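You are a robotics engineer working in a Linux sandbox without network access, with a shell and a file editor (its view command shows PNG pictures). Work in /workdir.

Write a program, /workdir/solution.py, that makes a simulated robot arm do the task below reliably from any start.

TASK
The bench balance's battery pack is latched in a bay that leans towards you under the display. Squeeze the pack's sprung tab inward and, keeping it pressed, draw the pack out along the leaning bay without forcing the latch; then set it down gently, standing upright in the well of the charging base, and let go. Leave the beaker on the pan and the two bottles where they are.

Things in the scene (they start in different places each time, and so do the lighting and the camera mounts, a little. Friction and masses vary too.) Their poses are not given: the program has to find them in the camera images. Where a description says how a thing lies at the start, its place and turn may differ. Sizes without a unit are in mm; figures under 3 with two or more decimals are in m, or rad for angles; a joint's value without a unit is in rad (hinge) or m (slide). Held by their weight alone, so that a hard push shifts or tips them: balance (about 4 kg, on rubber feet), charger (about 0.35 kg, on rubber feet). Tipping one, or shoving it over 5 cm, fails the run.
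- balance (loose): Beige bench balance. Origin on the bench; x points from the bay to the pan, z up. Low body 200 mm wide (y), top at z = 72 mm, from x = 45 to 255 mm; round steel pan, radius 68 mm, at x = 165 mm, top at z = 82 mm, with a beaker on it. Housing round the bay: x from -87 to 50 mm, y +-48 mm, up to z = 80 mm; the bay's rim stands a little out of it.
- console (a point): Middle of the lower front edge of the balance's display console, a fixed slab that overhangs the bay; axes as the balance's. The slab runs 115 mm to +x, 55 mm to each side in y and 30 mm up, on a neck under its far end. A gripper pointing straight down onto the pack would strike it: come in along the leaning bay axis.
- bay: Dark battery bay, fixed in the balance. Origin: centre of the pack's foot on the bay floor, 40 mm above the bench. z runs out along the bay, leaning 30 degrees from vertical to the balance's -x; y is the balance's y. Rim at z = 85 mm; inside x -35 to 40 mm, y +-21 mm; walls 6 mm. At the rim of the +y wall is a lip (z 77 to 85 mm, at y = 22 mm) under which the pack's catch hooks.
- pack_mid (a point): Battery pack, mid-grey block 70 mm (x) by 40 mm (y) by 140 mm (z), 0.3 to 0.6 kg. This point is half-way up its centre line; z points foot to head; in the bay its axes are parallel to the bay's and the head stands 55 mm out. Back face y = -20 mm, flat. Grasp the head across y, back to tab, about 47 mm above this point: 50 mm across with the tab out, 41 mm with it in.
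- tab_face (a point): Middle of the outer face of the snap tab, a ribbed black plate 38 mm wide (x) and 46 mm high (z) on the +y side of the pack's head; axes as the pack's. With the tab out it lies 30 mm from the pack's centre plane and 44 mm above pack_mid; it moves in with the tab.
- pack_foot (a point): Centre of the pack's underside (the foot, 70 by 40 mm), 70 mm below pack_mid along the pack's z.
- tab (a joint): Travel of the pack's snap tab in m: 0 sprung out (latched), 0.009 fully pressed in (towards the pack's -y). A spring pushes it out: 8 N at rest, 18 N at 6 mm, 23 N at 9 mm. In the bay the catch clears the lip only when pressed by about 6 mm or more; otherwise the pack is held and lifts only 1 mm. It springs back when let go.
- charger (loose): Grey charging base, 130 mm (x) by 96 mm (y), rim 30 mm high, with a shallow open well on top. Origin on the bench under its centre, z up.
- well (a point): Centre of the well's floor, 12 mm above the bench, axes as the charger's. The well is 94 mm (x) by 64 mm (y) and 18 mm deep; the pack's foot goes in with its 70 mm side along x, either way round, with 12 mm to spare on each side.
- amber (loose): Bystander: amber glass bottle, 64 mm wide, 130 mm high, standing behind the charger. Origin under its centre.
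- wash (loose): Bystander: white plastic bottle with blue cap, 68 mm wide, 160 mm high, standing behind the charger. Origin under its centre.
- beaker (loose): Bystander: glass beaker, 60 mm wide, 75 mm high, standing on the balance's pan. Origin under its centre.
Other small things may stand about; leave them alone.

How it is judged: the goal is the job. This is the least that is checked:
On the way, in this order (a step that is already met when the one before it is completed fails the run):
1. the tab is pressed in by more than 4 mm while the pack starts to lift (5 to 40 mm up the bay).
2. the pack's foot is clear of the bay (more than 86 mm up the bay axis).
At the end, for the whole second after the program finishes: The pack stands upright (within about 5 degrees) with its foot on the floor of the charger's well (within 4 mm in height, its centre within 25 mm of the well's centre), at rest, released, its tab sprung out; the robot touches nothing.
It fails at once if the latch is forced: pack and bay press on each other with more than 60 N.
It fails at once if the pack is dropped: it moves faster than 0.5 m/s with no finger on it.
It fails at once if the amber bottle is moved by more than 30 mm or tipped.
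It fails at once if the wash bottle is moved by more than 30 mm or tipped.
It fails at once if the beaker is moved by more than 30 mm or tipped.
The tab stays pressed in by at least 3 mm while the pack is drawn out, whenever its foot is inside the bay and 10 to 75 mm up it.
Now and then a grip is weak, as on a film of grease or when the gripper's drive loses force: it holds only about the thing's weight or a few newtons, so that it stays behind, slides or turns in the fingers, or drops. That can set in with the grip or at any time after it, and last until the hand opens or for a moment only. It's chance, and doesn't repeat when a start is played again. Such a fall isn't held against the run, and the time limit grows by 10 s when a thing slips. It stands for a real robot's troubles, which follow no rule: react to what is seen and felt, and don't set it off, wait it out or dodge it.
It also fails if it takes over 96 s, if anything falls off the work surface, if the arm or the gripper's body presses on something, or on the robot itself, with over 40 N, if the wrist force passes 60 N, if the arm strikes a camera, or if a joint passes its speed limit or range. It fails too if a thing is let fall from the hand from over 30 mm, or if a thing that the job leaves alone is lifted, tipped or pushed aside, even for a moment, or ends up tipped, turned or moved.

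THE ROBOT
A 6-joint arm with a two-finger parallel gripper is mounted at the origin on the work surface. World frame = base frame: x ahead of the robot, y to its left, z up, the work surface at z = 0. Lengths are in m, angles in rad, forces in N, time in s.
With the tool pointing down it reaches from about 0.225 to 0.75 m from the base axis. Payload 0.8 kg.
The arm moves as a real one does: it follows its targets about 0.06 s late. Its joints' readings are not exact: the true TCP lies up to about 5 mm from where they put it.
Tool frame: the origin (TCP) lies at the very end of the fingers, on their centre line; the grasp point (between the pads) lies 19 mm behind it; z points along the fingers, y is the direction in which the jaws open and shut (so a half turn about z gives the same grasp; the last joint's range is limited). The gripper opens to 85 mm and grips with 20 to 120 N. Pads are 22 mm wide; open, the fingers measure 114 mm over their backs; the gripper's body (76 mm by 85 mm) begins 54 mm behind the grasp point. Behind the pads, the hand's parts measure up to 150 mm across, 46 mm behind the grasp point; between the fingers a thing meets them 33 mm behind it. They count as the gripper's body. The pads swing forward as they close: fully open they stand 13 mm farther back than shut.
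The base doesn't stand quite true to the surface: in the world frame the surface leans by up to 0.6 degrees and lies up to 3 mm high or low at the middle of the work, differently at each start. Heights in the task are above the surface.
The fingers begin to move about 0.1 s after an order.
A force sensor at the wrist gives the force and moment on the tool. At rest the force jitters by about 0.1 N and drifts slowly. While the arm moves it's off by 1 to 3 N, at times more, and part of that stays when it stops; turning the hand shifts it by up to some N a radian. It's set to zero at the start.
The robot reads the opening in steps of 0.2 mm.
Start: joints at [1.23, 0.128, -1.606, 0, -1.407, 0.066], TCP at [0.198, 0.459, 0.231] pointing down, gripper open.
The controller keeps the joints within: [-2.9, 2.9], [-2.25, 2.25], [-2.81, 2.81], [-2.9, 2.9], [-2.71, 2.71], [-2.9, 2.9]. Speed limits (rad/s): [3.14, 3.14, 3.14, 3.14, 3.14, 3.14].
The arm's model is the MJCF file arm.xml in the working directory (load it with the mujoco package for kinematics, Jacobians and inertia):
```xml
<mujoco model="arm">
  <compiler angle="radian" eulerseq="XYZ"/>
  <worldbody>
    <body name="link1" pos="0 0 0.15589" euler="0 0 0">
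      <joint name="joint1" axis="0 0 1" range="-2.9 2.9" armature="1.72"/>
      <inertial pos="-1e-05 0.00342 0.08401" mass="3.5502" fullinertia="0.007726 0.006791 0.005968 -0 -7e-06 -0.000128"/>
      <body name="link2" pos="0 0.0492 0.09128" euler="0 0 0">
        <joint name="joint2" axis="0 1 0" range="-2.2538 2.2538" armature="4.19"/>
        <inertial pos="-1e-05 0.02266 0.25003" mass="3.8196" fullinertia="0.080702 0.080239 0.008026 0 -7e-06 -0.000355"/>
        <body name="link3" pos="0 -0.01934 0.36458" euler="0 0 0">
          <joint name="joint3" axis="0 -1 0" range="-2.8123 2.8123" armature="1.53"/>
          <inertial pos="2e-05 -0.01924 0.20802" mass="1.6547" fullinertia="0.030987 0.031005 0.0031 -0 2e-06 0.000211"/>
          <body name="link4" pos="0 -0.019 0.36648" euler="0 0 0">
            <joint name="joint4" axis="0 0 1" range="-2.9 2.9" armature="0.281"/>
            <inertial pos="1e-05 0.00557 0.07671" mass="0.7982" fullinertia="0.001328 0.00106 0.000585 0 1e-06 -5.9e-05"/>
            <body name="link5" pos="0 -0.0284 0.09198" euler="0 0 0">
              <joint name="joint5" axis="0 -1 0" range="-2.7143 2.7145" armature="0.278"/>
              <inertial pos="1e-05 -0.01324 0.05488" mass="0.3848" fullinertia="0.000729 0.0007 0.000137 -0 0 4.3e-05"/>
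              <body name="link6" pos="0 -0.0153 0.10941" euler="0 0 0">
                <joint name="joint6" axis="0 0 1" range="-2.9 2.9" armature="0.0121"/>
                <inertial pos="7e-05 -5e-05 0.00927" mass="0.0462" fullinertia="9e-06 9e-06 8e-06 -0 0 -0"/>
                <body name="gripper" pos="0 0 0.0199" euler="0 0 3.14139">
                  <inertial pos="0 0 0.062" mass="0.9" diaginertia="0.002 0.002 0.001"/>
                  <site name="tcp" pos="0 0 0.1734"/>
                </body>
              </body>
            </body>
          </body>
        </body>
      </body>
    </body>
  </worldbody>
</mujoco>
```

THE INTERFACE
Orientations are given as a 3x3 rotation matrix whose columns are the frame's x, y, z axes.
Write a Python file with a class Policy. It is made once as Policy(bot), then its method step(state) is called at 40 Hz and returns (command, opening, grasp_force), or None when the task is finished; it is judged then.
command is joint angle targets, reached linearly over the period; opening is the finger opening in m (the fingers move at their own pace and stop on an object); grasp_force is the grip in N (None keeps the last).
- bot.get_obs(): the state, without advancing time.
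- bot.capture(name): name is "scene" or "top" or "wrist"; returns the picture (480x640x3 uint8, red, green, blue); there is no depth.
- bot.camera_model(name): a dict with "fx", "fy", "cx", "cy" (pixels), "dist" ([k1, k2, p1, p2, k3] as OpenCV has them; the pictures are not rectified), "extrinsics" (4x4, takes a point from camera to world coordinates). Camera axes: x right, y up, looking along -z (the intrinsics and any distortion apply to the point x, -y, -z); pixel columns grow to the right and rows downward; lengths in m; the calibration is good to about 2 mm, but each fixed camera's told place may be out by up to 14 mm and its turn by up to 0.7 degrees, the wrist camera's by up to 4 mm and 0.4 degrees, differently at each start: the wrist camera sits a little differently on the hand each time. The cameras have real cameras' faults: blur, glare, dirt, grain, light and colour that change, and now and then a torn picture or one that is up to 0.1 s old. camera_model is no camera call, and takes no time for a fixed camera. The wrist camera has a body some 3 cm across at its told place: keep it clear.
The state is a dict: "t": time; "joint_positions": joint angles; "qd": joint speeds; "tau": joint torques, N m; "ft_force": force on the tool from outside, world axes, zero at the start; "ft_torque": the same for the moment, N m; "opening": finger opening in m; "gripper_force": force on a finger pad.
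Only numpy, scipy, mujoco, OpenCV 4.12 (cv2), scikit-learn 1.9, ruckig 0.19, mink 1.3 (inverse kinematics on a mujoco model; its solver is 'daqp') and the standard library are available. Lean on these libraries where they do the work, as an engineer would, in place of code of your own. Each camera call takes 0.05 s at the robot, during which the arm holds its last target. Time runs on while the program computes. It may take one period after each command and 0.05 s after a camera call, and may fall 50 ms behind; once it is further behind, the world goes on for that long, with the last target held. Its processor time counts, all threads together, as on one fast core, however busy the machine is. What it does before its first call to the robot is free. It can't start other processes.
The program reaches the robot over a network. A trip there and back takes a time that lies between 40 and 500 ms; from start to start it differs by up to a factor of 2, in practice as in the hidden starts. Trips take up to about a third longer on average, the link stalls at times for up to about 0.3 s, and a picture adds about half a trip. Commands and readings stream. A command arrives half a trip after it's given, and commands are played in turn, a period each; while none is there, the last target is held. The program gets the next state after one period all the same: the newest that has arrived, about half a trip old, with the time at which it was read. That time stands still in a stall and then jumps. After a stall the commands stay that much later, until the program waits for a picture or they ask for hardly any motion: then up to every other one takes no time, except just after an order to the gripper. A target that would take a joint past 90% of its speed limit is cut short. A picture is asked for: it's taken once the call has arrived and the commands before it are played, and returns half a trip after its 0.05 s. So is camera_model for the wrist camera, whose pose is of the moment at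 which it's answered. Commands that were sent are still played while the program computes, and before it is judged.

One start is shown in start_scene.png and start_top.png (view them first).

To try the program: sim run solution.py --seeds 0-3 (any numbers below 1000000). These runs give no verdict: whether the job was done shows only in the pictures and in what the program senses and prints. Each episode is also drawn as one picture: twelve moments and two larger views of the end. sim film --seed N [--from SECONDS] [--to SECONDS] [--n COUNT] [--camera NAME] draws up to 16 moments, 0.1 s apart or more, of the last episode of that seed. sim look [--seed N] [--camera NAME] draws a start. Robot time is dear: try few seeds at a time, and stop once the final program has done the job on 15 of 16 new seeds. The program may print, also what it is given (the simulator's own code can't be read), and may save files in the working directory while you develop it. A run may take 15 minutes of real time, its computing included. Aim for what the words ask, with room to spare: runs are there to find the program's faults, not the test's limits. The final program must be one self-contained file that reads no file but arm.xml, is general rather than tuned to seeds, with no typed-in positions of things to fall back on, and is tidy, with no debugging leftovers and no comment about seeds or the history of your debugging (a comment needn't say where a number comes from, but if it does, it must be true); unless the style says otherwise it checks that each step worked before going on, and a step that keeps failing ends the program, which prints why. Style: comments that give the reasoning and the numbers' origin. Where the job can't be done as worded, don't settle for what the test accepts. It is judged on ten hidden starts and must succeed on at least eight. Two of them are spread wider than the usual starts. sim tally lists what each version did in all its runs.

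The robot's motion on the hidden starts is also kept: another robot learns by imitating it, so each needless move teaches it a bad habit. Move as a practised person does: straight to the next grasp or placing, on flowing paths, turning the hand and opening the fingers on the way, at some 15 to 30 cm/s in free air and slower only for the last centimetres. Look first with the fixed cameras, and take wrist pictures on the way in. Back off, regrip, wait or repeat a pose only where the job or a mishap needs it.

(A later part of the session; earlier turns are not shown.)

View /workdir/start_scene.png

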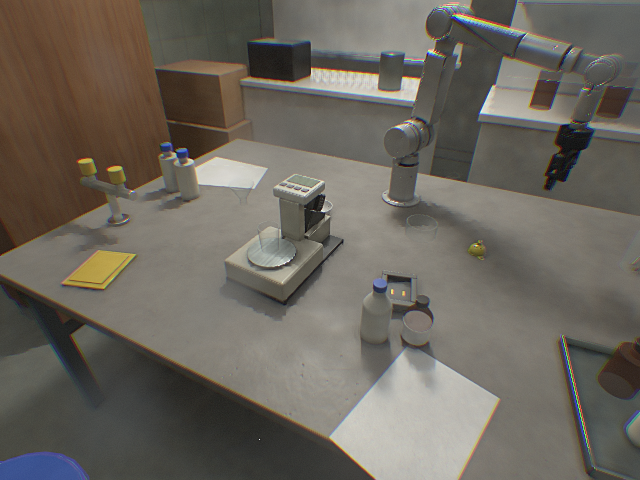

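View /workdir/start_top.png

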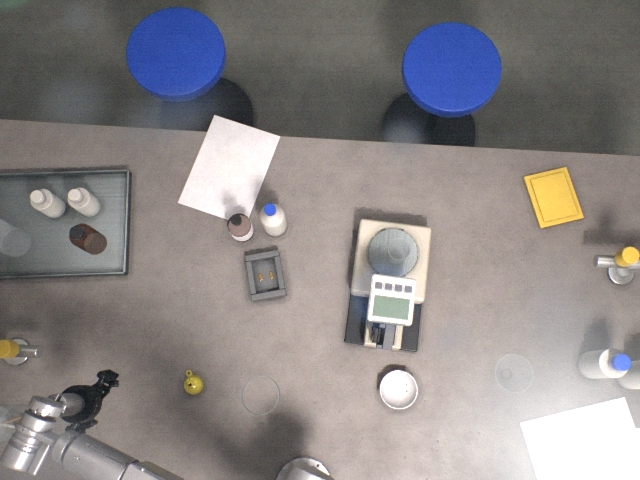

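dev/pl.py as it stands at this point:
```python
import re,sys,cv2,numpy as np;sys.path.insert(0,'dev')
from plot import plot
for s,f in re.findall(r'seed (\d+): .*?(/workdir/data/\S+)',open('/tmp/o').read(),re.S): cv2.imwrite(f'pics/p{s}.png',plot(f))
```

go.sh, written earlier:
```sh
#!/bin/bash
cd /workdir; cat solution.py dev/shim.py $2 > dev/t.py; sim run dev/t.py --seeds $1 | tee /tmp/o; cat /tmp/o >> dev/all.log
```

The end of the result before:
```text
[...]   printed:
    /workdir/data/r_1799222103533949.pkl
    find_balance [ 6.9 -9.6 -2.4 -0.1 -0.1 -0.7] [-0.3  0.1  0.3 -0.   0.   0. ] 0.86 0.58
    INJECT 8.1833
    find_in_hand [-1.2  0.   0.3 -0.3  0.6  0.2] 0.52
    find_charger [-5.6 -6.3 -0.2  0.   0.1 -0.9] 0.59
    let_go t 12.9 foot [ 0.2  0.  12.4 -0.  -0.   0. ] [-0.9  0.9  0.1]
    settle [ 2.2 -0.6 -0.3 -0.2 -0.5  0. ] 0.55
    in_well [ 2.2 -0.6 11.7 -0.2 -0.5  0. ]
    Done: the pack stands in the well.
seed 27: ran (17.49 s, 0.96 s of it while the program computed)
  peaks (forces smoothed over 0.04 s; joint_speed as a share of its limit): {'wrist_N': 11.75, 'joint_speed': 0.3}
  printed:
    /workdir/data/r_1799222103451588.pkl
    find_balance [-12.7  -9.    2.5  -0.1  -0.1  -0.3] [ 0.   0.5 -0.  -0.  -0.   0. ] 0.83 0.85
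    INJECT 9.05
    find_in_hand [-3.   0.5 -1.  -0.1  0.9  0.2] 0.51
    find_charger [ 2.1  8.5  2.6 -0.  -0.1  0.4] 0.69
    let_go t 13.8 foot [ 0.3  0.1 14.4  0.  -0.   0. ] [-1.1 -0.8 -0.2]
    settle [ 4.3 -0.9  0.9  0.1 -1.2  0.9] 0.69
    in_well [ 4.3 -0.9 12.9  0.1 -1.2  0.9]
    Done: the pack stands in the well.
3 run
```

```bash
cd /workdir; (echo "TRIG=lambda s,loc:loc[2]>.215;DUR=7;VAL=.0512"; cat dev/inj.py) > dev/i_turn.py; dev/go.sh 25-27 dev/i_turn.py | grep -v drawn; python dev/pl.py
```

```text
seed 25: stopped at 19.57 s: the force at the wrist passed 60 N (19.57 s, 2.52 s of it while the program computed)
  peaks (forces smoothed over 0.04 s; joint_speed as a share of its limit): {'wrist_N': 62.0, 'joint_speed': 0.44}
  printed:
    /workdir/data/r_1799222139656000.pkl
    find_balance [ 7.9  1.   1.5 -0.1  0.2 -0.7] [-0.1 -0.2  0.2  0.   0.   0. ] 0.87 0.56
    INJECT 7.6083
    At 8.3 s: the pack slipped from the fingers.
    find_loose_pack [355.8 198.7  19.6] [ 0.1 -9.9  1.2] 0.61
    find_charger [ 11.  -15.5   0.8   0.    0.   -0.1] 0.79
    in_well [-67.3 620.7  18.4 -39.3 -93.2 104.9]
seed 26: ran (48.75 s, 4.03 s of it while the program computed)
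  peaks (forces smoothed over 0.04 s; joint_speed as a share of its limit): {'wrist_N': 24.92, 'joint_speed': 0.44}
  printed:
    /workdir/data/r_1799222139563692.pkl
    find_balance [ 6.9 -9.7 -2.4 -0.1 -0.1 -0.8] [-0.3  0.2  0.3 -0.  -0.   0. ] 0.87 0.61
    INJECT 8.0917
    At 8.9 s: the pack slipped from the fingers.
    find_charger [-7.1 -6.2 -0.8  0.   0.  -0.9] 0.7
    find_loose_pack [469.8   7.7  17.5] [ 0. 10. -0.] 0.86
    in_well [-110.9  237.9   18.2   87.   -27.9  -27.3]
    find_in_hand [ 0.3 -1.  -0.6  0.2 -0.1  0.1] 0.48
    let_go t 24.5 foot [ 0.6 -0.1 15.2 -0.1 -0.1  0. ] [-1.1  0.8  0. ]
    settle [ 0.9 -0.6  1.9 -0.4 -0.2  0.2] 0.15
    settle [ 1.  -0.6  1.9 -0.4 -0.2  0.3] 0.15
    settle [ 0.9 -0.7  1.9 -0.5 -0.2  0.3] 0.15
    settle [ 0.9 -0.5  1.9 -0.3 -0.2  0.1] 0.15
    settle [ 0.9 -0.5  1.9 -0.2 -0.2  0.2] 0.15
    settle [ 0.9 -0.6  1.9 -0.4 -0.2  0.2] 0.15
    At 27.0 s: the pack doesn't stand in the well.
    find_charger [17.7  2.3  0.5 -0.  -0.  -0.4] 0.45
    find_loose_pack [ 515.5 -249.5    5.1] [-0.1  0.1 10. ] 0.77
    in_well [-23.8  -3.8   5.3   0.3   0.4   0. ]
    find_in_hand [ 3.1 -0.5 -1.3  0.2 -1.4  0.1] 0.48
    find_charger [-31.6  -2.   -0.   -0.    0.    0.3] 0.78
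    At 40.8 s: the pack touched too high.
    find_in_hand [-1.   0.8  0.   0.3  0.5  0.1] 0.51
    At 43.6 s: the pack touched too high.
    find_in_hand [0.1 0.3 0.2 0.1 0.  0.1] 0.5
    At 46.4 s: the pack touched too high.
    Giving up: the pack won't go down into the well.
seed 27: ran (17.62 s, 0.95 s of it while the program computed)
  peaks (forces smoothed over 0.04 s; joint_speed as a share of its limit): {'wrist_N': 10.8, 'joint_speed': 0.29}
  printed:
    /workdir/data/r_1799222139560375.pkl
    find_balance [-12.7  -9.1   2.5  -0.1  -0.1  -0.4] [ 0.   0.5 -0.  -0.  -0.  -0. ] 0.82 0.83
    INJECT 8.9417
    find_in_hand [-37.8   0.4 -30.   -0.2  13.6  -0.2] 0.51
    find_charger [ 2.1  8.5  2.4  0.  -0.1  0.5] 0.73
    let_go t 13.9 foot [ 1.1  0.4 14.2  0.1 -0.1  0. ] [ 0.2 -1.  -0.1]
    settle [ 0.2  1.   2.5 -0.4  0.3  0.5] -0.34
    settle [-2.7 -7.2  0.1  0.4 -0.9  0.6] 0.81
    in_well [-2.7 -7.2 12.1  0.4 -0.9  0.6]
    Done: the pack stands in the well.
3 run
Traceback (most recent call last):
  File "/workdir/dev/pl.py", line 3, in <module>
    for s,f in re.findall(r'seed (\d+): .*?(/workdir/data/\S+)',open('/tmp/o').read(),re.S): cv2.imwrite(f'pics/p{s}.png',plot(f))
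                                                                                                                          ~~~~^^^
  File "/workdir/dev/plot.py", line 3, in plot
    d=pickle.load(open(f,'rb'));L=[l for l in d['log'] if t0<=l['st']['t']<=t1 and l['cmd'] is not None];t=np.array([l['st']['t'] for l in L])
                  ~~~~^^^^^^^^
FileNotFoundError: [Errno 2] No such file or directory: '/workdir/data/r_1799222139656000.pkl'
```

```bash
cd /workdir; sim film --seed 25 --from 16.5 --to 19.6 --n 8 --camera wrist; sim film --seed 25 --from 18 --to 19.6 --n 4 --camera scene; ls -t pics | head -8; python dev/plot.py data/r_1799222139563692.pkl pics/a.png 22
```

View /workdir/pics/part_2_25.png

View /workdir/pics/part_3_25.png

View /workdir/pics/a.png

```text
picture: /workdir/pics/part_2_25.png
picture: /workdir/pics/part_3_25.png
part_3_25.png
part_2_25.png
film_69_27.png
film_69_26.png
film_69_25.png
p27.png
p26.png
p25.png
```

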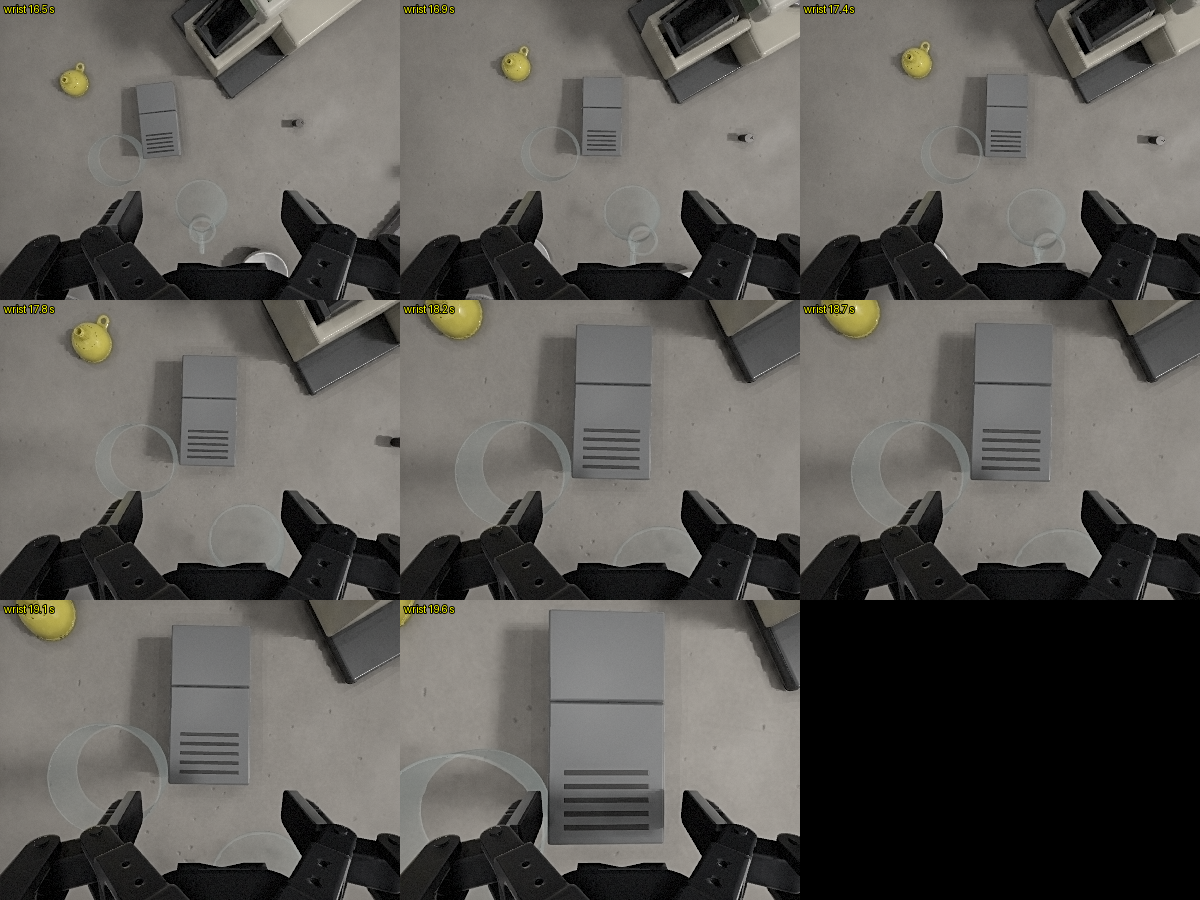

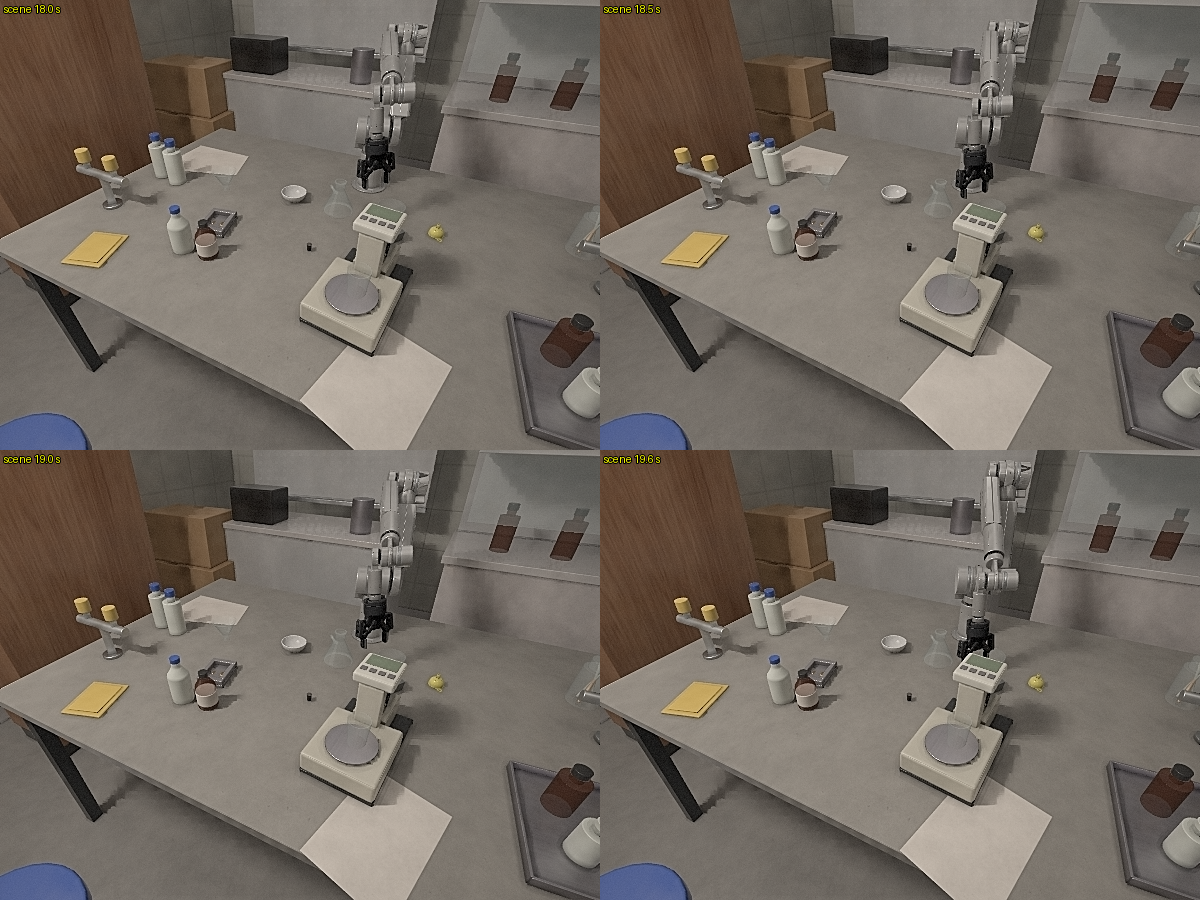

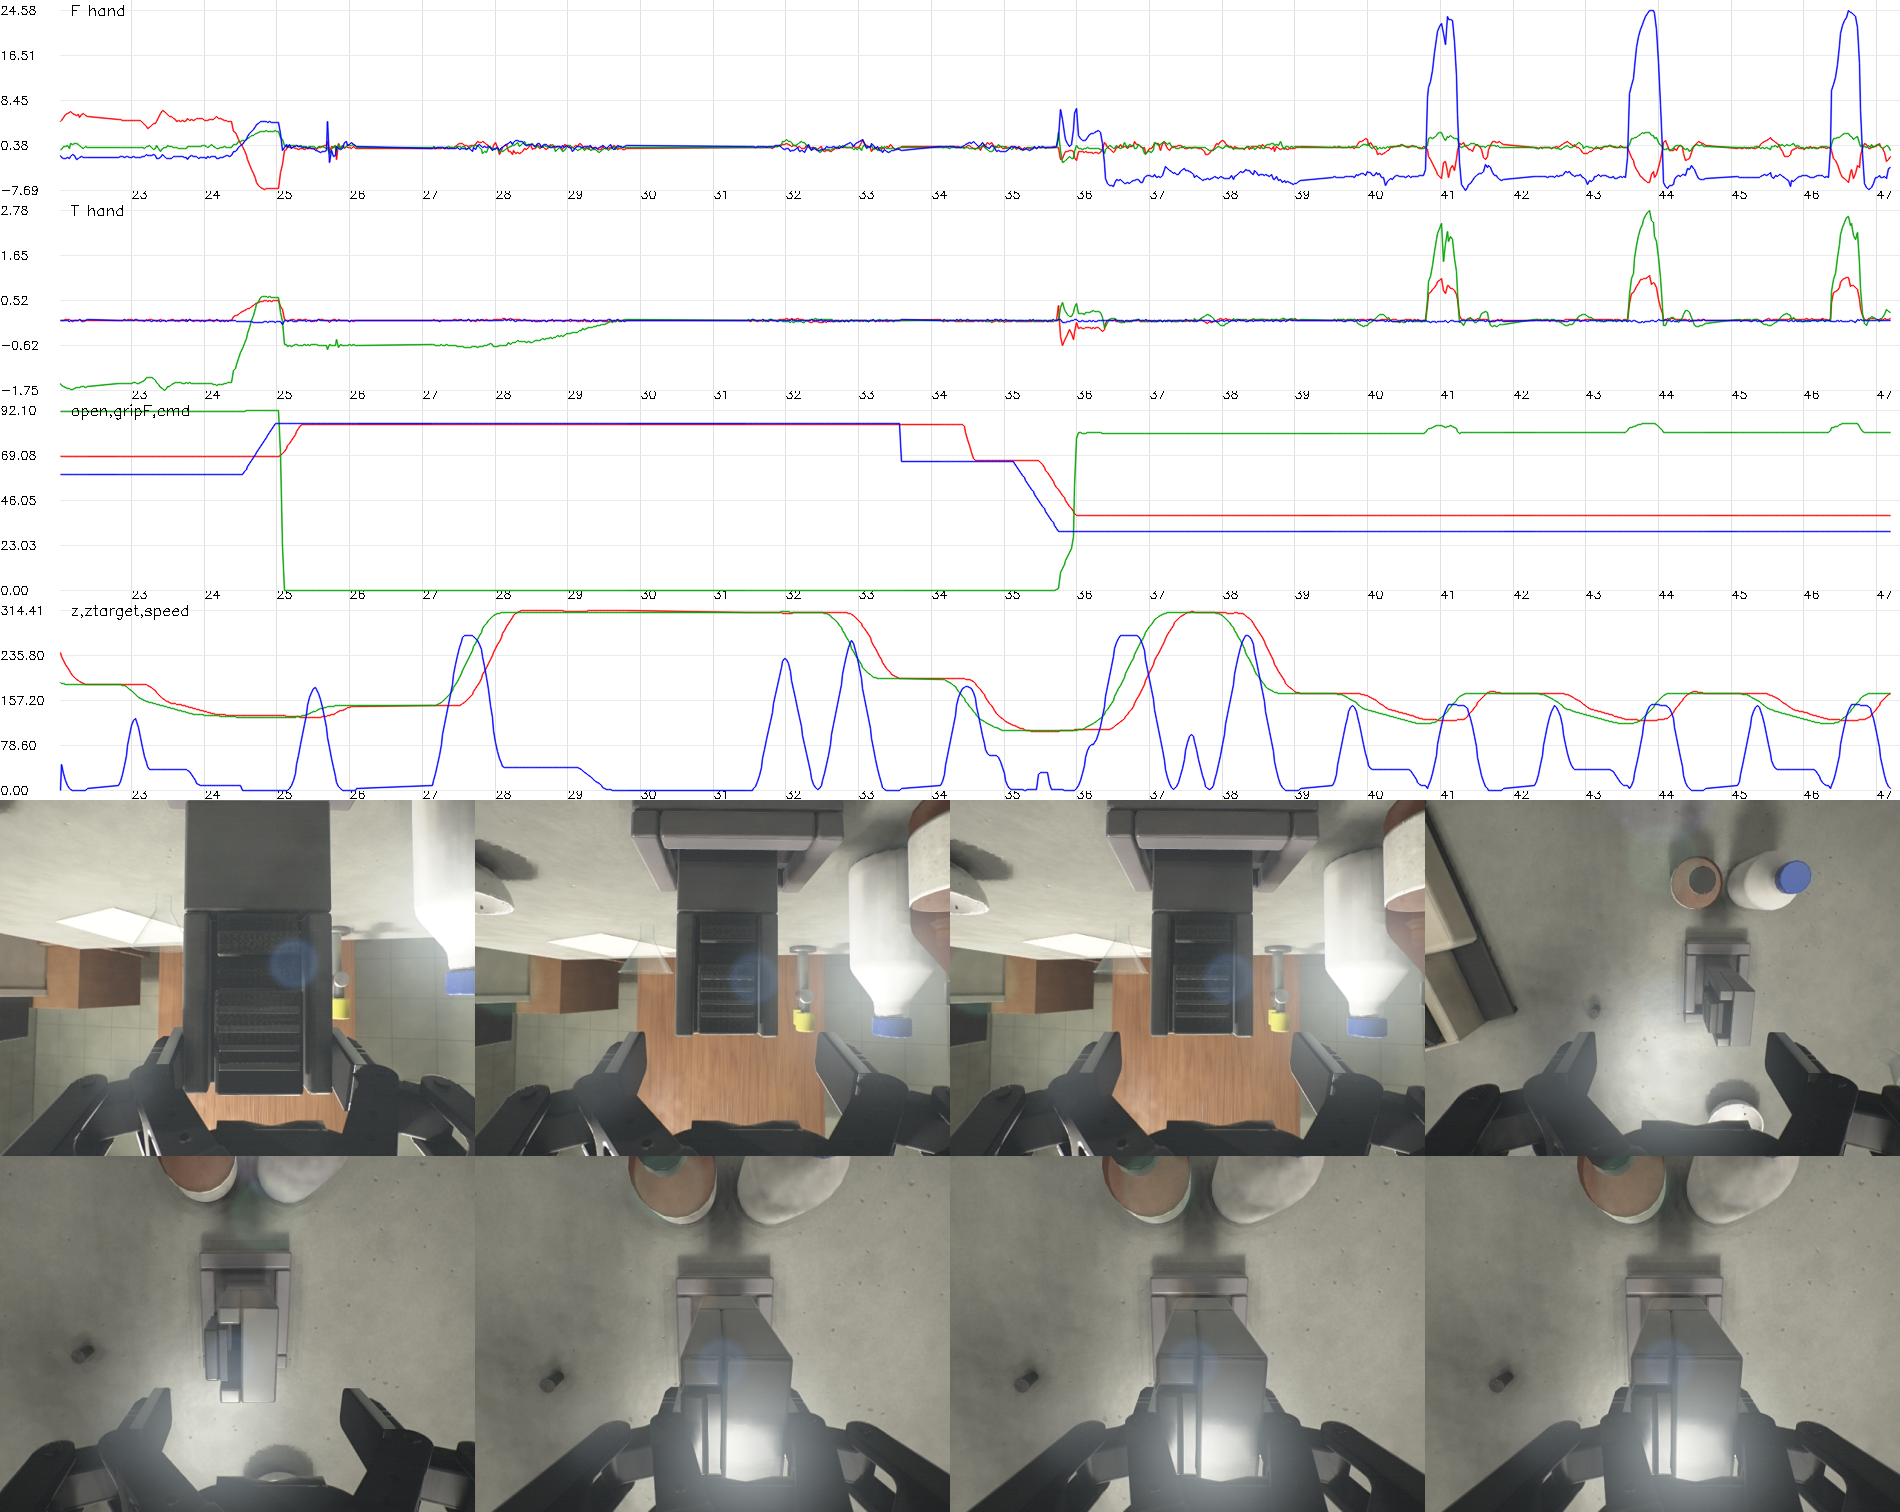

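```bash
cd /workdir && sed -n 1,620p solution.py
```

```bash
cd /workdir && sed -n 620,1260p solution.py
```

```text
"""Take the balance's battery pack out of its leaning bay and stand it in the charger's well.

Things are found by matching their edges in the pictures: roughly with the fixed cameras, then
exactly with the wrist camera on the way in. Poses are 4x4 matrices. The hand frame is the tool
frame turned half about x, so that its z points up the fingers, as the held pack's does.
"""
import collections
import itertools

import cv2
import mink
import mujoco
import numpy as np
from scipy.ndimage import maximum_filter, uniform_filter1d
from scipy.spatial.transform import Rotation

MM = 1e-3
DEG = np.pi / 180
PERIOD = 1 / 40
TRIES = 5  # fetches of the pack; about as many as fit in the time limit

PACK_SHUT = 41 * MM  # across the head with the tab in
TAB_TRAVEL = 9 * MM
PACK_BROAD = 70 * MM
WELL_FLOOR = 12 * MM
OPEN = 85 * MM
READY = 66 * MM  # 8 mm to spare on each side of the head with its tab out

GRIP = 50.0  # twice the tab spring's 23 N
GRIP_LYING = 80.0  # a pack lifted lying down also twists in the pads

CRUISE = 0.27
ACCELERATION = 0.7
JOINT_SPEED = 1.6  # half the limit
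SETTLE = 0.2  # before a picture: the arm's 0.06 s lag, plus 0.1 s that the picture may be old
BUMP = 30.0  # half the wrist's limit, and far above the pack's 6 N plus the sensor's 3 N error in motion

# A way to move a fallen pack: the hand in the pack's frame, the pack's pose to be reached, and the
# joint angles aloft over the pick and over the goal.
Transfer = collections.namedtuple("Transfer", "grasp goal start end")


class Mishap(Exception):
    """A step went wrong; retry is the way to fetch the pack again."""

    def __init__(self, why, retry):
        super().__init__(why)
        self.retry = retry


class GiveUp(Exception):
    """A step keeps failing."""


# ---------------------------------------------------------------- poses

def frame(xyz=(0, 0, 0), yaw=0.0, tilt=0.0, roll=0.0):
    """A pose turned by yaw about z, whose own z then leans by tilt towards its -x."""
    T = np.eye(4)
    T[:3, :3] = Rotation.from_euler("ZYX", [yaw, -tilt, roll]).as_matrix()
    T[:3, 3] = xyz
    return T


def moved(T, x):
    """T displaced by x = (shift, rotation vector), both in T's own axes."""
    D = np.eye(4)
    D[:3, :3] = cv2.Rodrigues(np.array(x[3:], float))[0]
    D[:3, 3] = x[:3]
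    return T @ D


def shifted(T, x=0.0, y=0.0, z=0.0):
    """T displaced along the world's axes."""
    return frame((x, y, z)) @ T


def apply(T, points):
    return np.asarray(points) @ T[:3, :3].T + T[:3, 3]


def seen_from(T, other):
    return np.linalg.solve(T, other)


def yaw_of(T):
    return np.arctan2(-T[0, 1], T[1, 1])


def coordinates(T):
    """The arguments of frame(). Yaw is kept within half a turn of the direction from the base,
    so that interpolating it never winds the last joint through its stop."""
    yaw, pitch, roll = Rotation.from_matrix(T[:3, :3]).as_euler("ZYX")
    bearing = np.arctan2(T[1, 3], T[0, 3])
    return np.r_[T[:3, 3], bearing + (yaw - bearing + np.pi) % (2 * np.pi) - np.pi, -pitch, roll]


TOOL_TO_HAND = frame(roll=np.pi)
BAY = frame((0, 0, 40 * MM), tilt=30 * DEG)  # in the balance's frame
PACK_MID = frame((0, 0, 70 * MM))
# The hand in the pack's frame: pads (2 mm back at this opening) centred on the head with its tab
# in, 49 mm above the middle, which leaves 10 mm between head and palm.
HEAD_GRASP = frame((0, 0.5 * MM, 99 * MM))
# The ways the pack can rest, with its middle over the origin: on its foot, on either narrow side,
# on its back, and on its tab, whose lower edge (10 mm proud, 91 mm up) props it at 6 degrees.
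RESTS = [frame((0, 0, z * MM), tilt=tilt * DEG, roll=roll * DEG) @ np.linalg.inv(PACK_MID)
         for z, tilt, roll in ((70, 0, 0), (35, 90, 0), (35, -90, 0), (20, 0, 90), (28, 0, -84))]


# ---------------------------------------------------------------- what the things look like
# In mm. Sizes that the task doesn't give were measured in camera pictures.

class Shape:
    """Points along a thing's edges, and boxes for its bulk. Given in mm, kept in m."""

    def __init__(self):
        self.points, self.tangents = np.zeros((0, 3)), np.zeros((0, 3))
        self.boxes = []

    def line(self, *corners, gap=5):
        for a, b in itertools.pairwise(np.array(corners) * MM):
            length = np.linalg.norm(b - a)
            n = max(1, round(length / (gap * MM)))
            self.points = np.r_[self.points, a + np.outer((np.arange(n) + 0.5) / n, b - a)]
            self.tangents = np.r_[self.tangents, np.tile((b - a) / length, (n, 1))]

    def rect(self, x0, x1, y0, y1, z, gap=5):
        self.line((x0, y0, z), (x1, y0, z), (x1, y1, z), (x0, y1, z), (x0, y0, z), gap=gap)

    def box(self, x0, x1, y0, y1, z0, z1):
        self.boxes.append(np.sort(np.array([[x0, y0, z0], [x1, y1, z1]]) * MM, axis=0))

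    def bulk_points(self):
        return np.array([p for low, high in self.boxes
                         for p in itertools.product(*np.linspace(low, high, 4).T)])


def balance_shape():
    shape = Shape()
    for side in (1, -1):
        shape.line((-82, side * 100, 9), (40, side * 100, 9), gap=8)  # dark base plate
        shape.line((-86, side * 52, 6), (-86, side * 96, 6), gap=8)
        shape.line((45, side * 52, 12), (45, side * 94, 12))  # where the body meets the plate
        shape.line((-80, side * 48, 77), (40, side * 48, 77), gap=8)  # housing
    shape.line((-86.5, -42, 12), (-86.5, 42, 12), gap=4)  # foot of the housing
    shape.rect(45, 255, -100, 100, 70, gap=14)
    pan = [(165 + 68 * np.cos(a), 68 * np.sin(a), 82) for a in np.linspace(0, 2 * np.pi, 31)]
    shape.line(*pan, gap=14)
    shape.box(46, 254, -99, 99, 13, 69)
    shape.box(-86, 50, -47, 47, 10, 76)
    return shape


def console_shape():
    """In the balance's frame."""
    shape = Shape()
    shape.rect(-30, 20.5, -42.5, 42.5, 227.5, gap=4)  # the displays on top and in front
    shape.line((-42.5, -40, 219.5), (-42.5, -40, 201.5), (-42.5, 40, 201.5), (-42.5, 40, 219.5), gap=4)
    shape.box(-41, 74, -55, 55, 197, 227)
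    return shape


def pack_shape(tab_out):
    """From the centre of the foot. The tab lies between two posts; seams tell head from foot.
    The edges are rounded, so they show 0.4 mm inside the block."""
    shape = Shape()
    x, y, top = 34.6, 19.6, 139.6
    shape.rect(-x, x, -y, y, 0.4)
    shape.rect(-x, x, -y, y, 58)
    shape.rect(-x, x, -y, 5, top, gap=4)
    for side in (1, -1):
        edge, post = side * x, side * 24
        shape.line((edge, 5, top), (edge, y, top), (post, y, top), (post, 5, top), gap=4)
        for a, b, z in ((edge, -y, 0), (edge, y, 0), (edge, 5, 58), (post, y, 58)):
            shape.line((a, b, z), (a, b, top), gap=6)
    shape.box(-34.5, 34.5, -19.5, 19.5, 0.5, 139.5)
    if tab_out:
        shape.line((-19, 30, 91), (19, 30, 91), (19, 30, 137), (-19, 30, 137), (-19, 30, 91))
        for side in (1, -1):
            shape.line((side * 19, 15, 137), (side * 19, 30, 137), gap=3)
        shape.box(-18.5, 18.5, 19, 29.5, 91.5, 136.5)
    return shape


def charger_shape(contacts):
    shape = Shape()
    shape.rect(-65, 65, -48, 48, 29, gap=6)
    for side in (1, -1):
        shape.line((side * 47, -48, 29), (side * 47, 48, 29), gap=6)
        shape.line((-47, side * 32, 29), (47, side * 32, 29), gap=6)
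        if contacts:  # too small for the fixed cameras
            shape.rect(-10, 10, side * 11, side * 19, 12.5, gap=3)
        shape.box(side * 47.5, side * 64.5, -47.5, 47.5, 0, 28.5)
        shape.box(-47, 47, side * 32.5, side * 47.5, 0, 28.5)
    shape.box(-47, 47, -32, 32, 0, 12)
    return shape


def pads_shape(opening):
    """The outline of the fully open pads as the wrist camera sees it."""
    shape = Shape()
    y = opening / MM / 2
    for side in ((1, 1, 1), (1, -1, 1)):
        for ends in (((-11, y, 32), (-11, y, 18)), ((-7, y, 13), (8, y, 13)),
                     ((8.8, y + 2, 13), (8.8, y + 5.5, 13)), ((10.2, y + 6.3, 16), (10.2, y + 6.3, 24))):
            shape.line(*np.multiply(ends, side), gap=1.5)
    return shape


def hand_shape(opening, whole=False):
    """Fingers, knuckles and palm; if whole, also the gripper's body, the camera and the wrist."""
    shape = Shape()
    y = opening / MM / 2
    for side in (1, -1):
        shape.box(-12, 12, side * y, side * (y + 15), 2, 55)
        shape.box(-20, 20, side * (y - 3), side * (y + 33), 48, 130)
    shape.box(-20, 20, -43, 43, 82, 130)
    if whole:
        shape.box(-38, 38, -43, 43, 73, 175)
        shape.box(50, 87, -10, 27, 124, 160)
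        shape.box(-55, 55, -55, 55, 175, 340)
    return shape


def bulk_shape(*boxes):
    shape = Shape()
    for box in boxes:
        shape.box(*box)
    return shape


BALANCE, CONSOLE = balance_shape(), console_shape()
CHARGER, FAR_CHARGER = charger_shape(True), charger_shape(False)
PACK, HELD_PACK = pack_shape(True), pack_shape(False)
BASE_PLATE = bulk_shape((-87, 255, -100, 100, 0, 12))
# More to keep clear of: the bay, the console's neck and the beaker; the bottles behind the charger.
ON_BALANCE = bulk_shape((-80, 50, -30, 30, 0, 140), (40, 80, -35, 35, 0, 200), (105, 225, -60, 60, 0, 160))
BOTTLES = bulk_shape((95, 190, -90, 90, 0, 162))
BENCH = bulk_shape((-1000, 1000, -1000, 1000, -100, 0), (-90, 90, -110, 110, 0, 330))  # and the arm's base


def hidden(points, eye, shape, T):
    """Which points lie behind the shape's boxes as seen from eye (a slab test)."""
    inverse = np.linalg.inv(T)
    origin = apply(inverse, eye)
    ray = apply(inverse, points) - origin + 1e-12
    end = 1 - 4 * MM / np.linalg.norm(ray, axis=1)  # stop short, lest a box hide its own edges
    out = np.zeros(len(points), bool)
    for low, high in shape.boxes:
        a, b = (low - origin) / ray, (high - origin) / ray
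        enter, leave = np.minimum(a, b).max(1), np.maximum(a, b).min(1)
        out |= (enter < leave) & (leave > 0) & (enter < end)
    return out


def clearance(points, obstacles):
    """Least distance from the points to the obstacles' boxes; negative inside."""
    gaps = []
    for shape, T in obstacles:
        local = apply(np.linalg.inv(T), points)
        gaps += [np.maximum(low - local, local - high).max(1).min() for low, high in shape.boxes]
    return min(gaps)


# ---------------------------------------------------------------- matching edges in a picture

class View:
    """A rectified picture with its camera's pose, and the (shape, pose) pairs known to block it."""

    def __init__(self, picture, model, pose, blockers=()):
        K = np.array([[model["fx"], 0, model["cx"]], [0, model["fy"], model["cy"]], [0, 0, 1]])
        self.P = K @ np.diag([1.0, -1, -1]) @ np.linalg.inv(pose)[:3]
        self.eye, self.blockers = pose[:3, 3], list(blockers)
        gray = cv2.undistort(cv2.cvtColor(picture, cv2.COLOR_RGB2GRAY), K, np.asarray(model["dist"]))
        # The square root lifts the edges between dark parts.
        self.gray = cv2.GaussianBlur(np.sqrt(gray.astype(np.float32) + 8), (0, 0), 0.9)
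        self.gx, self.gy = (cv2.Sobel(self.gray, -1, i, 1 - i, scale=1 / 8) for i in (1, 0))
        slope = cv2.magnitude(self.gx, self.gy)
        # Edge strength saturates just above the picture's grain, so that exposure hardly matters.
        self.grain = 2 * float(np.median(slope[::4, ::4])) + 0.05
        self.strength = slope**2 / (slope**2 + self.grain**2)
        self.blanked = np.zeros(gray.shape, np.uint8)
        self.fields = {}

    @staticmethod
    def oriented(gx, gy, strength, blur):
        """Edge strength times cos and sin of twice the edge's direction: light-to-dark and
        dark-to-light count alike, and grain averages to nothing."""
        weight = strength / (gx * gx + gy * gy + 1e-9)
        return [cv2.GaussianBlur(f * weight, (0, 0), blur) for f in (gx * gx - gy * gy, 2 * gx * gy)]

    def project(self, points):
        u = points @ self.P[:, :3].T + self.P[:, 3]
        return u[..., :2] / np.maximum(u[..., 2:], 1e-6)

    def sees(self, shape, T, others=()):
        points = apply(T, shape.points)
        u = self.project(points)
        seen = ((u > 6) & (u < np.array(self.gray.shape[::-1]) - 6)).all(1)
        for blocker in [(shape, T), *others, *self.blockers]:
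            seen &= ~hidden(points, self.eye, *blocker)
        return seen

    def blank(self, things, solid):
        """Leave things out of later searches: wholly if solid, else only their boxes' edges, so that
        what lies on them still shows."""
        for shape, T in things:
            for box in shape.boxes:
                corners = self.project(apply(T, list(itertools.product(*box.T)))).clip(-3000, 3000).astype(np.int32)
                edges = [corners[[i, i ^ bit]] for i in range(8) for bit in (1, 2, 4)]
                cv2.polylines(self.blanked, edges, False, 1, 4)
                if solid:
                    cv2.fillConvexPoly(self.blanked, cv2.convexHull(corners), 1)
        self.strength[self.blanked > 0] = 0

    def sweep(self, points, tangents, xs, ys, yaws):
        """How well the level edges among these points match at each (yaw, x, y) on the bench.
        The picture is laid on each edge's plane, where moving the thing only shifts the picture."""
        level = abs(tangents[:, 2]) < 0.2
        points, tangents = points[level], tangents[level]
        step = xs[1] - xs[0]
        pad = int(np.hypot(*points[:, :2].T).max(initial=0) / step) + 2
        heights = np.round(points[:, 2] / step) * step
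        planes = {}
        for z in set(heights):
            H = self.P @ np.array([[0, step / 2, xs[0] - pad * step], [step / 2, 0, ys[0] - pad * step],
                                   [0, 0, z], [0, 0, 1]])
            size = (2 * (len(ys) + 2 * pad), 2 * (len(xs) + 2 * pad))
            gray, strength = (cv2.warpPerspective(a, H, size, flags=cv2.INTER_LINEAR | cv2.WARP_INVERSE_MAP)
                              for a in (self.gray, self.strength))
            fields = self.oriented(cv2.Sobel(gray, -1, 0, 1), cv2.Sobel(gray, -1, 1, 0), strength, 1.2)
            # Taking off the local mean cancels the direction that a slanting view gives to grain.
            planes[z] = [f[::2, ::2] - cv2.blur(f[::2, ::2], (15, 15)) for f in fields]
        normals = np.arctan2(tangents[:, 0], -tangents[:, 1])
        total = np.zeros((len(yaws), len(xs), len(ys)), np.float32)
        for layer, yaw in zip(total, yaws):
            cells = pad + np.rint(apply(frame(yaw=yaw), points)[:, :2] / step).astype(int)
            angles = (2 * (normals + yaw)).astype(np.float32)
            for (i, j), z, c, s in zip(cells, heights, np.cos(angles), np.sin(angles)):
                window = np.s_[i:i + len(xs), j:j + len(ys)]
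                layer += c * planes[z][0][window] + s * planes[z][1][window]
        return total / max(len(points), 1)

    def sweep_standing(self, shape, grid, typical, others=()):
        """sweep() for a thing that stands on the bench, with the edges that show at its typical pose."""
        seen = self.sees(shape, typical, others)
< truncated lines 347-350 >
...al poses. They must be close enough to the first
        to show the same edges."""
        if blur not in self.fields:
            self.fields[blur] = self.oriented(self.gx, self.gy, self.strength, blur)
        poses = np.array(poses)
        seen = self.sees(shape, poses[0], others)
        u, ahead = (self.project(p @ poses[:, :3, :3].transpose(0, 2, 1) + poses[:, None, :3, 3])
                    for p in (shape.points[seen], shape.points[seen] + MM * shape.tangents[seen]))
        angle = 2 * np.arctan2(*(ahead - u).transpose(2, 0, 1)[::-1])
        column, row = np.rint(u).clip(0, np.array(self.gray.shape[::-1]) - 1).astype(int).transpose(2, 0, 1)
        c, s = (f[row, column] for f in self.fields[blur])
        # An edge that points at the camera covers few pixels, and counts for as little.
        rays = apply(poses[0], shape.points[seen]) - self.eye
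        weight = np.linalg.norm(np.cross(rays, shape.tangents[seen] @ poses[0, :3, :3].T), axis=1)
        weight /= np.linalg.norm(rays, axis=1)
        return -(c * np.cos(angle) + s * np.sin(angle)) @ weight / max(weight.sum(), 50)

    def edges_near(self, shape, T, reach, others):
        """For each visible edge point, the picture's edge within reach pixels across it.
        Returns the points, their normals in the picture, the edges' pixels and their weights."""
        seen = self.sees(shape, T, others)
        points = shape.points[seen]
        u = self.project(apply(T, points))
        along = self.project(apply(T, points + MM * shape.tangents[seen])) - u
        along /= np.linalg.norm(along, axis=1, keepdims=True) + 1e-12
        normal = along[:, ::-1] * [1, -1]
        if not len(points):
            return points, normal, u, np.zeros(0)
        offsets = np.arange(-reach, reach + 0.01, 0.25)
        grid = (u[:, None] + offsets[:, None] * normal[:, None]).astype(np.float32)
        gx, gy = (cv2.remap(g, grid, None, cv2.INTER_CUBIC) for g in (self.gx, self.gy))
        across = abs(gx * normal[:, :1] + gy * normal[:, 1:]) - abs(gx * along[:, :1] + gy * along[:, 1:])
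        across = np.maximum(across, 0)
        peak = (across >= np.roll(across, 1, 1)) & (across >= np.roll(across, -1, 1))
        peak[:, [0, -1]] = False
        weight = peak * across / (across + 2 * self.grain)
        pick = (weight * np.exp(-(offsets / reach) ** 2)).argmax(1)
        return points, normal, u + offsets[pick, None] * normal, weight[np.arange(len(u)), pick]

    def fit(self, layout, slack, start=None, reaches=(6, 4, 3, 2)):
        """Pull edges onto the picture's. layout(x) lists (shape, pose) for the unknowns x; slack is
        how far from zero each is expected to lie. Returns x and, for each shape, the share of its
        points that found an edge."""
        slack = np.array(slack, float)
        x = np.zeros(len(slack)) if start is None else np.array(start, float)

        def misses(x):
            return [((self.project(apply(T, points)) - pixel) * normal).sum(1)
                    for (_, T), (points, normal, pixel, _) in zip(layout(x), found)]

        for reach in reaches:
            parts = layout(x)
            found = [self.edges_near(shape, T, reach, [p for p in parts if p[0] is not shape])
                     for shape, T in parts]
            weight = np.concatenate([f[3] for f in found])
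            miss = np.concatenate(misses(x))
            J = np.array([np.concatenate(misses(x + d)) - miss for d in np.diag(slack * 1e-3)]).T / 1e-3
            step = np.zeros(len(x))
            for scale in (reach, reach / 2, reach / 4, reach / 4):  # reweighted, to shed false edges
                w = weight**2 / (1 + ((miss + J @ step) / scale) ** 2)
                step = -np.linalg.solve(J.T @ (J * w[:, None]) + np.eye(len(x)), J.T @ (w * miss) + x / slack)
            x = x + step * slack
        return x, [np.sum((abs(m) < 1.2) & (f[3] > 0.25)) / max(len(m), 30) for m, f in zip(misses(x), found)]

    def evidence(self, shape, T, others=()):
        """From -1 to 1: points on a sharp edge count for the pose, points in plain view without one
        count against it."""
        points, normal, pixel, weight = self.edges_near(shape, T, 2, others)
        u = self.project(apply(T, points))
        shown = ~self.blanked[tuple(np.rint(u).astype(int).T[::-1])].astype(bool)
        hit = (abs(((u - pixel) * normal).sum(1)) < 1.6) * np.minimum(weight / 0.4, 1)
        return (2 * hit - 1)[shown].sum() / max(shown.sum(), 0.8 * len(shape.points), 1)

    def explained(self, shape, T):
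        """Pixels of the shape's edges that lie on an edge in the picture, less those that don't.
        Unlike a mean, this doesn't favour a pose that shows few edges."""
        seen = self.sees(shape, T)
        points, normal, pixel, weight = self.edges_near(shape, T, 2, ())
        u, ahead = (self.project(apply(T, points + d * shape.tangents[seen])) for d in (0, 5 * MM))
        hit = (abs(((u - pixel) * normal).sum(1)) < 1.6) * np.minimum(weight / 0.4, 1)
        return (2 * hit - 1) @ np.linalg.norm(ahead - u, axis=1)

    def fit_pose(self, shape, T, slack, **options):
        x, (share,) = self.fit(lambda x: [(shape, moved(T, x))], slack, **options)
        return moved(T, x), share


# ---------------------------------------------------------------- finding each thing

# Slack of a thing standing on the bench, whose height and lean are known to 3 mm and 0.6 degrees.
STANDING = [0.01, 0.01, 0.004, 0.006, 0.006, 0.04]


def grid_round(T, reach, step, turn, turn_step):
    span = np.arange(-reach, reach + step / 2, step)
    return T[0, 3] + span, T[1, 3] + span, yaw_of(T) + np.arange(-turn, turn + turn_step / 2, turn_step)


def peaks(scores, grid, count=1, apart=10):
    """The best (pose, score) pairs of a sweep that are at least so many cells apart."""
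    xs, ys, yaws = grid
    scores = scores.copy()
    for _ in range(count):
        k, i, j = np.unravel_index(scores.argmax(), scores.shape)
        yield frame((xs[i], ys[j], 0), yaws[k]), scores[k, i, j]
        scores[:, max(i - apart, 0):i + apart, max(j - apart, 0):j + apart] = -1


def find_roughly(views, shape, yaws, others=(), ruled_out=None, count=1):
    """Search the arm's reach in both fixed cameras. Returns (pose, score) pairs, best first."""
    grid = np.arange(0.28, 0.80, 5 * MM), np.arange(-0.55, 0.55, 5 * MM), yaws
    middle = frame((grid[0].mean(), 0, 0))
    sweeps = [view.sweep_standing(shape, grid, middle, [(o, middle) for o in others]) for view in views]
    # The cameras' told poses are each off, so they may disagree by 30 mm (6 cells).
    near = (3, 13, 13)
    joint = np.maximum(*(a + maximum_filter(b, near) for a, b in (sweeps, sweeps[::-1])))
    cells = np.stack([*np.meshgrid(grid[0], grid[1], indexing="ij"), np.zeros(joint.shape[1:])], -1)
    if ruled_out:
        joint[:, ruled_out(cells)] = -1
    found = []
    for guess, _ in peaks(joint, grid, count, apart=18):
        close = ((abs(cells - guess[:3, 3]).max(-1) < 32 * MM)
                 & (abs(yaws - yaw_of(guess)) < 5 * DEG)[:, None, None])
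        poses, scores = [], []
        for view, scored in zip(views, sweeps):
            pose = view.fit_pose(shape, next(peaks(scored * close, grid))[0], STANDING, reaches=(2, 2))[0]
            poses.append([pose[0, 3], pose[1, 3], yaw_of(pose)])
            scores.append(max(view.match(shape, [pose], 0.6)[0], 0.01))
        x, y, yaw = np.average(poses, axis=0, weights=np.square(scores))
        found.append((frame((x, y, 0), yaw), np.mean(scores)))
    return sorted(found, key=lambda pair: -pair[1])


def find_balance(view, guess, latched):
    """The balance's pose and its share of matched edges; the pack's pose in the bay and its evidence."""
    grid = grid_round(guess, 50 * MM, 2 * MM, 6 * DEG, 1.5 * DEG)
    body = view.sweep_standing(BALANCE, grid, guess, [(CONSOLE, guess), (PACK, guess @ BAY)])
    console = view.sweep_standing(CONSOLE, grid, guess)
    T = next(peaks(body + console, grid))[0]

    def layout(x):
        """x: the balance's six coordinates, and the pack's place within the bay's play."""
        balance = moved(T, x[:6])
        return [(BALANCE, balance), (CONSOLE, balance), (PACK, balance @ BAY @ frame(x[6:]))][:2 + latched]

    x, shares = view.fit(layout, STANDING + [0.0005, 0.0004, 0.0005], reaches=(8, 5, 3, 2))
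    balance, share = moved(T, x[:6]), np.mean(shares[:2])
    others = [(CONSOLE, balance), (BALANCE, balance)]
    if latched:
        pack = layout(x)[2][1]
        return balance, share, pack, view.evidence(upper_edges(pack), pack, others)
    # After a slip the pack may hang by its catch on the lip, its head leaning the other way. Only its
    # height and x matter, as the squeeze will straighten it.
    places = list(itertools.product(np.arange(-6, 7, 2) * MM, np.arange(-1, 6) * -MM, np.arange(-2, 42, 2) * MM))
    upper = upper_edges(np.eye(4))
    poses = np.tile(np.eye(4), (len(places), 1, 1))
    poses[:, :3, 3] = places
    poses = balance @ BAY @ poses
    best = poses[view.match(upper, poses, 1.5, others).argmax()]
    best = view.fit_pose(upper, best, [0.002] * 3 + [1e-4, 1e-4, 0.01], reaches=(3, 2))[0]
    x, _, z = seen_from(balance @ BAY, best)[:3, 3]
    # The height comes from the head's apparent size alone: err by 3 mm on the side away from the palm.
    return balance, share, balance @ BAY @ frame((x, 0, z + 3 * MM)), view.evidence(upper, best, others)


def find_charger(view, guess):
    """The charger's pose and how well it matched. Its rim and shadow give parallel edges that
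    can be mistaken for each other, so several placings are fitted and compared."""
    grid = grid_round(guess, 44 * MM, 2 * MM, 14 * DEG, 2 * DEG)
    starts = peaks(view.sweep_standing(CHARGER, grid, guess), grid, count=4, apart=4)
    return max((view.fit_pose(CHARGER, T, STANDING) for T, _ in starts), key=lambda pair: pair[1])


def find_in_hand(view, hand, held):
    """The pack's pose in the hand. Between the pads it can slide and turn about their axis; once it
    has slid out to their tips it can also lean by some degrees towards one of them."""
    pads = hand @ frame((0, 0, 19 * MM))
    gripped = seen_from(pads, hand @ held)

    def refined(T):
        x, _ = view.fit(lambda x: [(HELD_PACK, moved(pads, x) @ T)], [0.003, 0.001, 0.003, 0.02, 0.03, 0.005])
        T = moved(pads, x) @ T
        return T, view.explained(HELD_PACK, T)

    best, score = refined(gripped)
    if view.match(HELD_PACK, [best])[0] < 0.45:
        slides = np.array([frame((dx * MM, 0, dz * MM)) for dx in (0, -3, 3, -6, 6, -9, 9) for dz in range(2, -40, -3)])
        tried = []
        for turn, lean in itertools.product(range(-36, 37, 4), (-5, 0, 5)):
            poses = slides @ frame(tilt=turn * DEG, roll=lean * DEG) @ gripped
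            scores = view.match(HELD_PACK, pads @ poses, 3.0)
            tried.append((poses[scores.argmax()], scores.max()))
        tried.sort(key=lambda pair: -pair[1])
        slid, slid_score = max((refined(T) for T, _ in tried[:6]), key=lambda pair: pair[1])
        if slid_score > score + 100:  # unless it clearly matches worse, the pack is where it was
            best = slid
    return seen_from(hand, best)


def upper_edges(T):
    """The pack's edges that face up when it lies at T."""
    points = apply(T, PACK.points)
    high = points[:, 2] > points[:, 2].min() + 0.6 * np.ptp(points[:, 2])
    level = abs(PACK.tangents @ T[2, :3]) < 0.7
    keep = high & level & ~hidden(points, points.mean(0) + (0, 0, 1), PACK, T)
    shape = Shape()
    shape.points, shape.tangents, shape.boxes = PACK.points[keep], PACK.tangents[keep], PACK.boxes
    return shape


def settle_pack(view, T, askew=0.0):
    """Refine a loose pack's pose; returns it with its evidence. If it may be askew, by about that
    angle and some 6 mm, all six coordinates first go through a narrowing random search."""
    mid, to_foot = T @ PACK_MID, np.linalg.inv(PACK_MID)
    if askew:
        random = np.random.default_rng(0)
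        for spread, blur in ((1, 4.0), (1, 4.0), (1, 3.0), (0.7, 3.0), (0.5, 2.0), (0.3, 2.0)):
            steps = random.normal(size=(200, 6)) * spread * ([6 * MM] * 3 + [askew] * 3)
            steps[0] = 0
            scores = view.match(PACK, np.array([moved(mid, step) for step in steps]) @ to_foot, blur)
            mid = moved(mid, steps[np.argsort(scores)[-6:]].mean(0))
    x, _ = view.fit(lambda x: [(PACK, moved(mid, x) @ to_foot)], [0.004] * 3 + [0.04] * 3)
    T = moved(mid, x) @ to_foot
    return T, view.evidence(upper_edges(T), T)


def find_loose_pack(view, centre, well):
    """Search round centre for the pack in any of its rests. Returns its pose and its evidence."""
    grid = grid_round(centre, 0.24, 3 * MM, np.pi, 5 * DEG)
    guesses = [well, well @ frame(yaw=np.pi)]
    for rest in RESTS:
        upper = upper_edges(rest)
        scores = view.sweep(apply(rest, upper.points), upper.tangents @ rest[:3, :3].T, *grid)
        guesses += [T @ rest for T, _ in peaks(scores, grid, 4, apart=5)]
    corners = list(itertools.product(*PACK.boxes[0].T))

    def merit(pair):
        """The head isn't down, and the lowest corner is between the bench and the charger's rim."""
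        T, evidence = pair
        return evidence if T[2, 2] > -0.5 and -8 * MM < apply(T, corners)[:, 2].min() < 36 * MM else -1

    found = sorted((settle_pack(view, T) for T in guesses), key=merit, reverse=True)
    found += [settle_pack(view, T, 6 * DEG) for T in guesses[:2] + [T for T, _ in found[:5]]]
    # The outline is the same after a half turn about any axis: let the seams and the tab decide.
    best = max(found, key=merit)[0]
    for signs in ((1, -1, -1, 1), (-1, 1, -1, 1), (-1, -1, 1, 1)):
        found.append(settle_pack(view, best @ PACK_MID @ np.diag(signs) @ np.linalg.inv(PACK_MID)))
    best = max(found, key=merit)
    return best[0], merit(best)


def grasps_from_above(pack, slants, heights):
    """Hand poses in the frame of a lying pack: so many degrees from its long axis, the grasp point
    so many mm from its foot."""
    up = pack[2, :3]
    axis = int(abs(up[1]) > abs(up[0]))
    top = np.eye(3)[axis] * np.sign(up[axis])
    face = 35 if axis == 0 else 30 if up[1] > 0 else 20  # mm from the centre line to the upper face
    # The grasp point goes 20 mm under that face, less 4 mm to keep the pack off the palm.
    return [frame((top * (face - 20) + (0, 0, height)) * MM, np.arctan2(-top[1], -top[0]), slant * DEG)
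            @ frame((0, 0, -15 * MM), half_turn)
            for slant, height, half_turn in itertools.product(slants, heights, (0, np.pi))]


def grasps_to_stand(pack):
    """Grasps with which the pack can be stood in the well. A lying one is taken by the head at a
    slant, so that the quarter turn is shared between picking it up and standing it down."""
    if pack[2, 2] > 0.7:
        return [HEAD_GRASP, HEAD_GRASP @ frame(yaw=np.pi)]
    return grasps_from_above(pack, (45, 60, 72), (120,))
```

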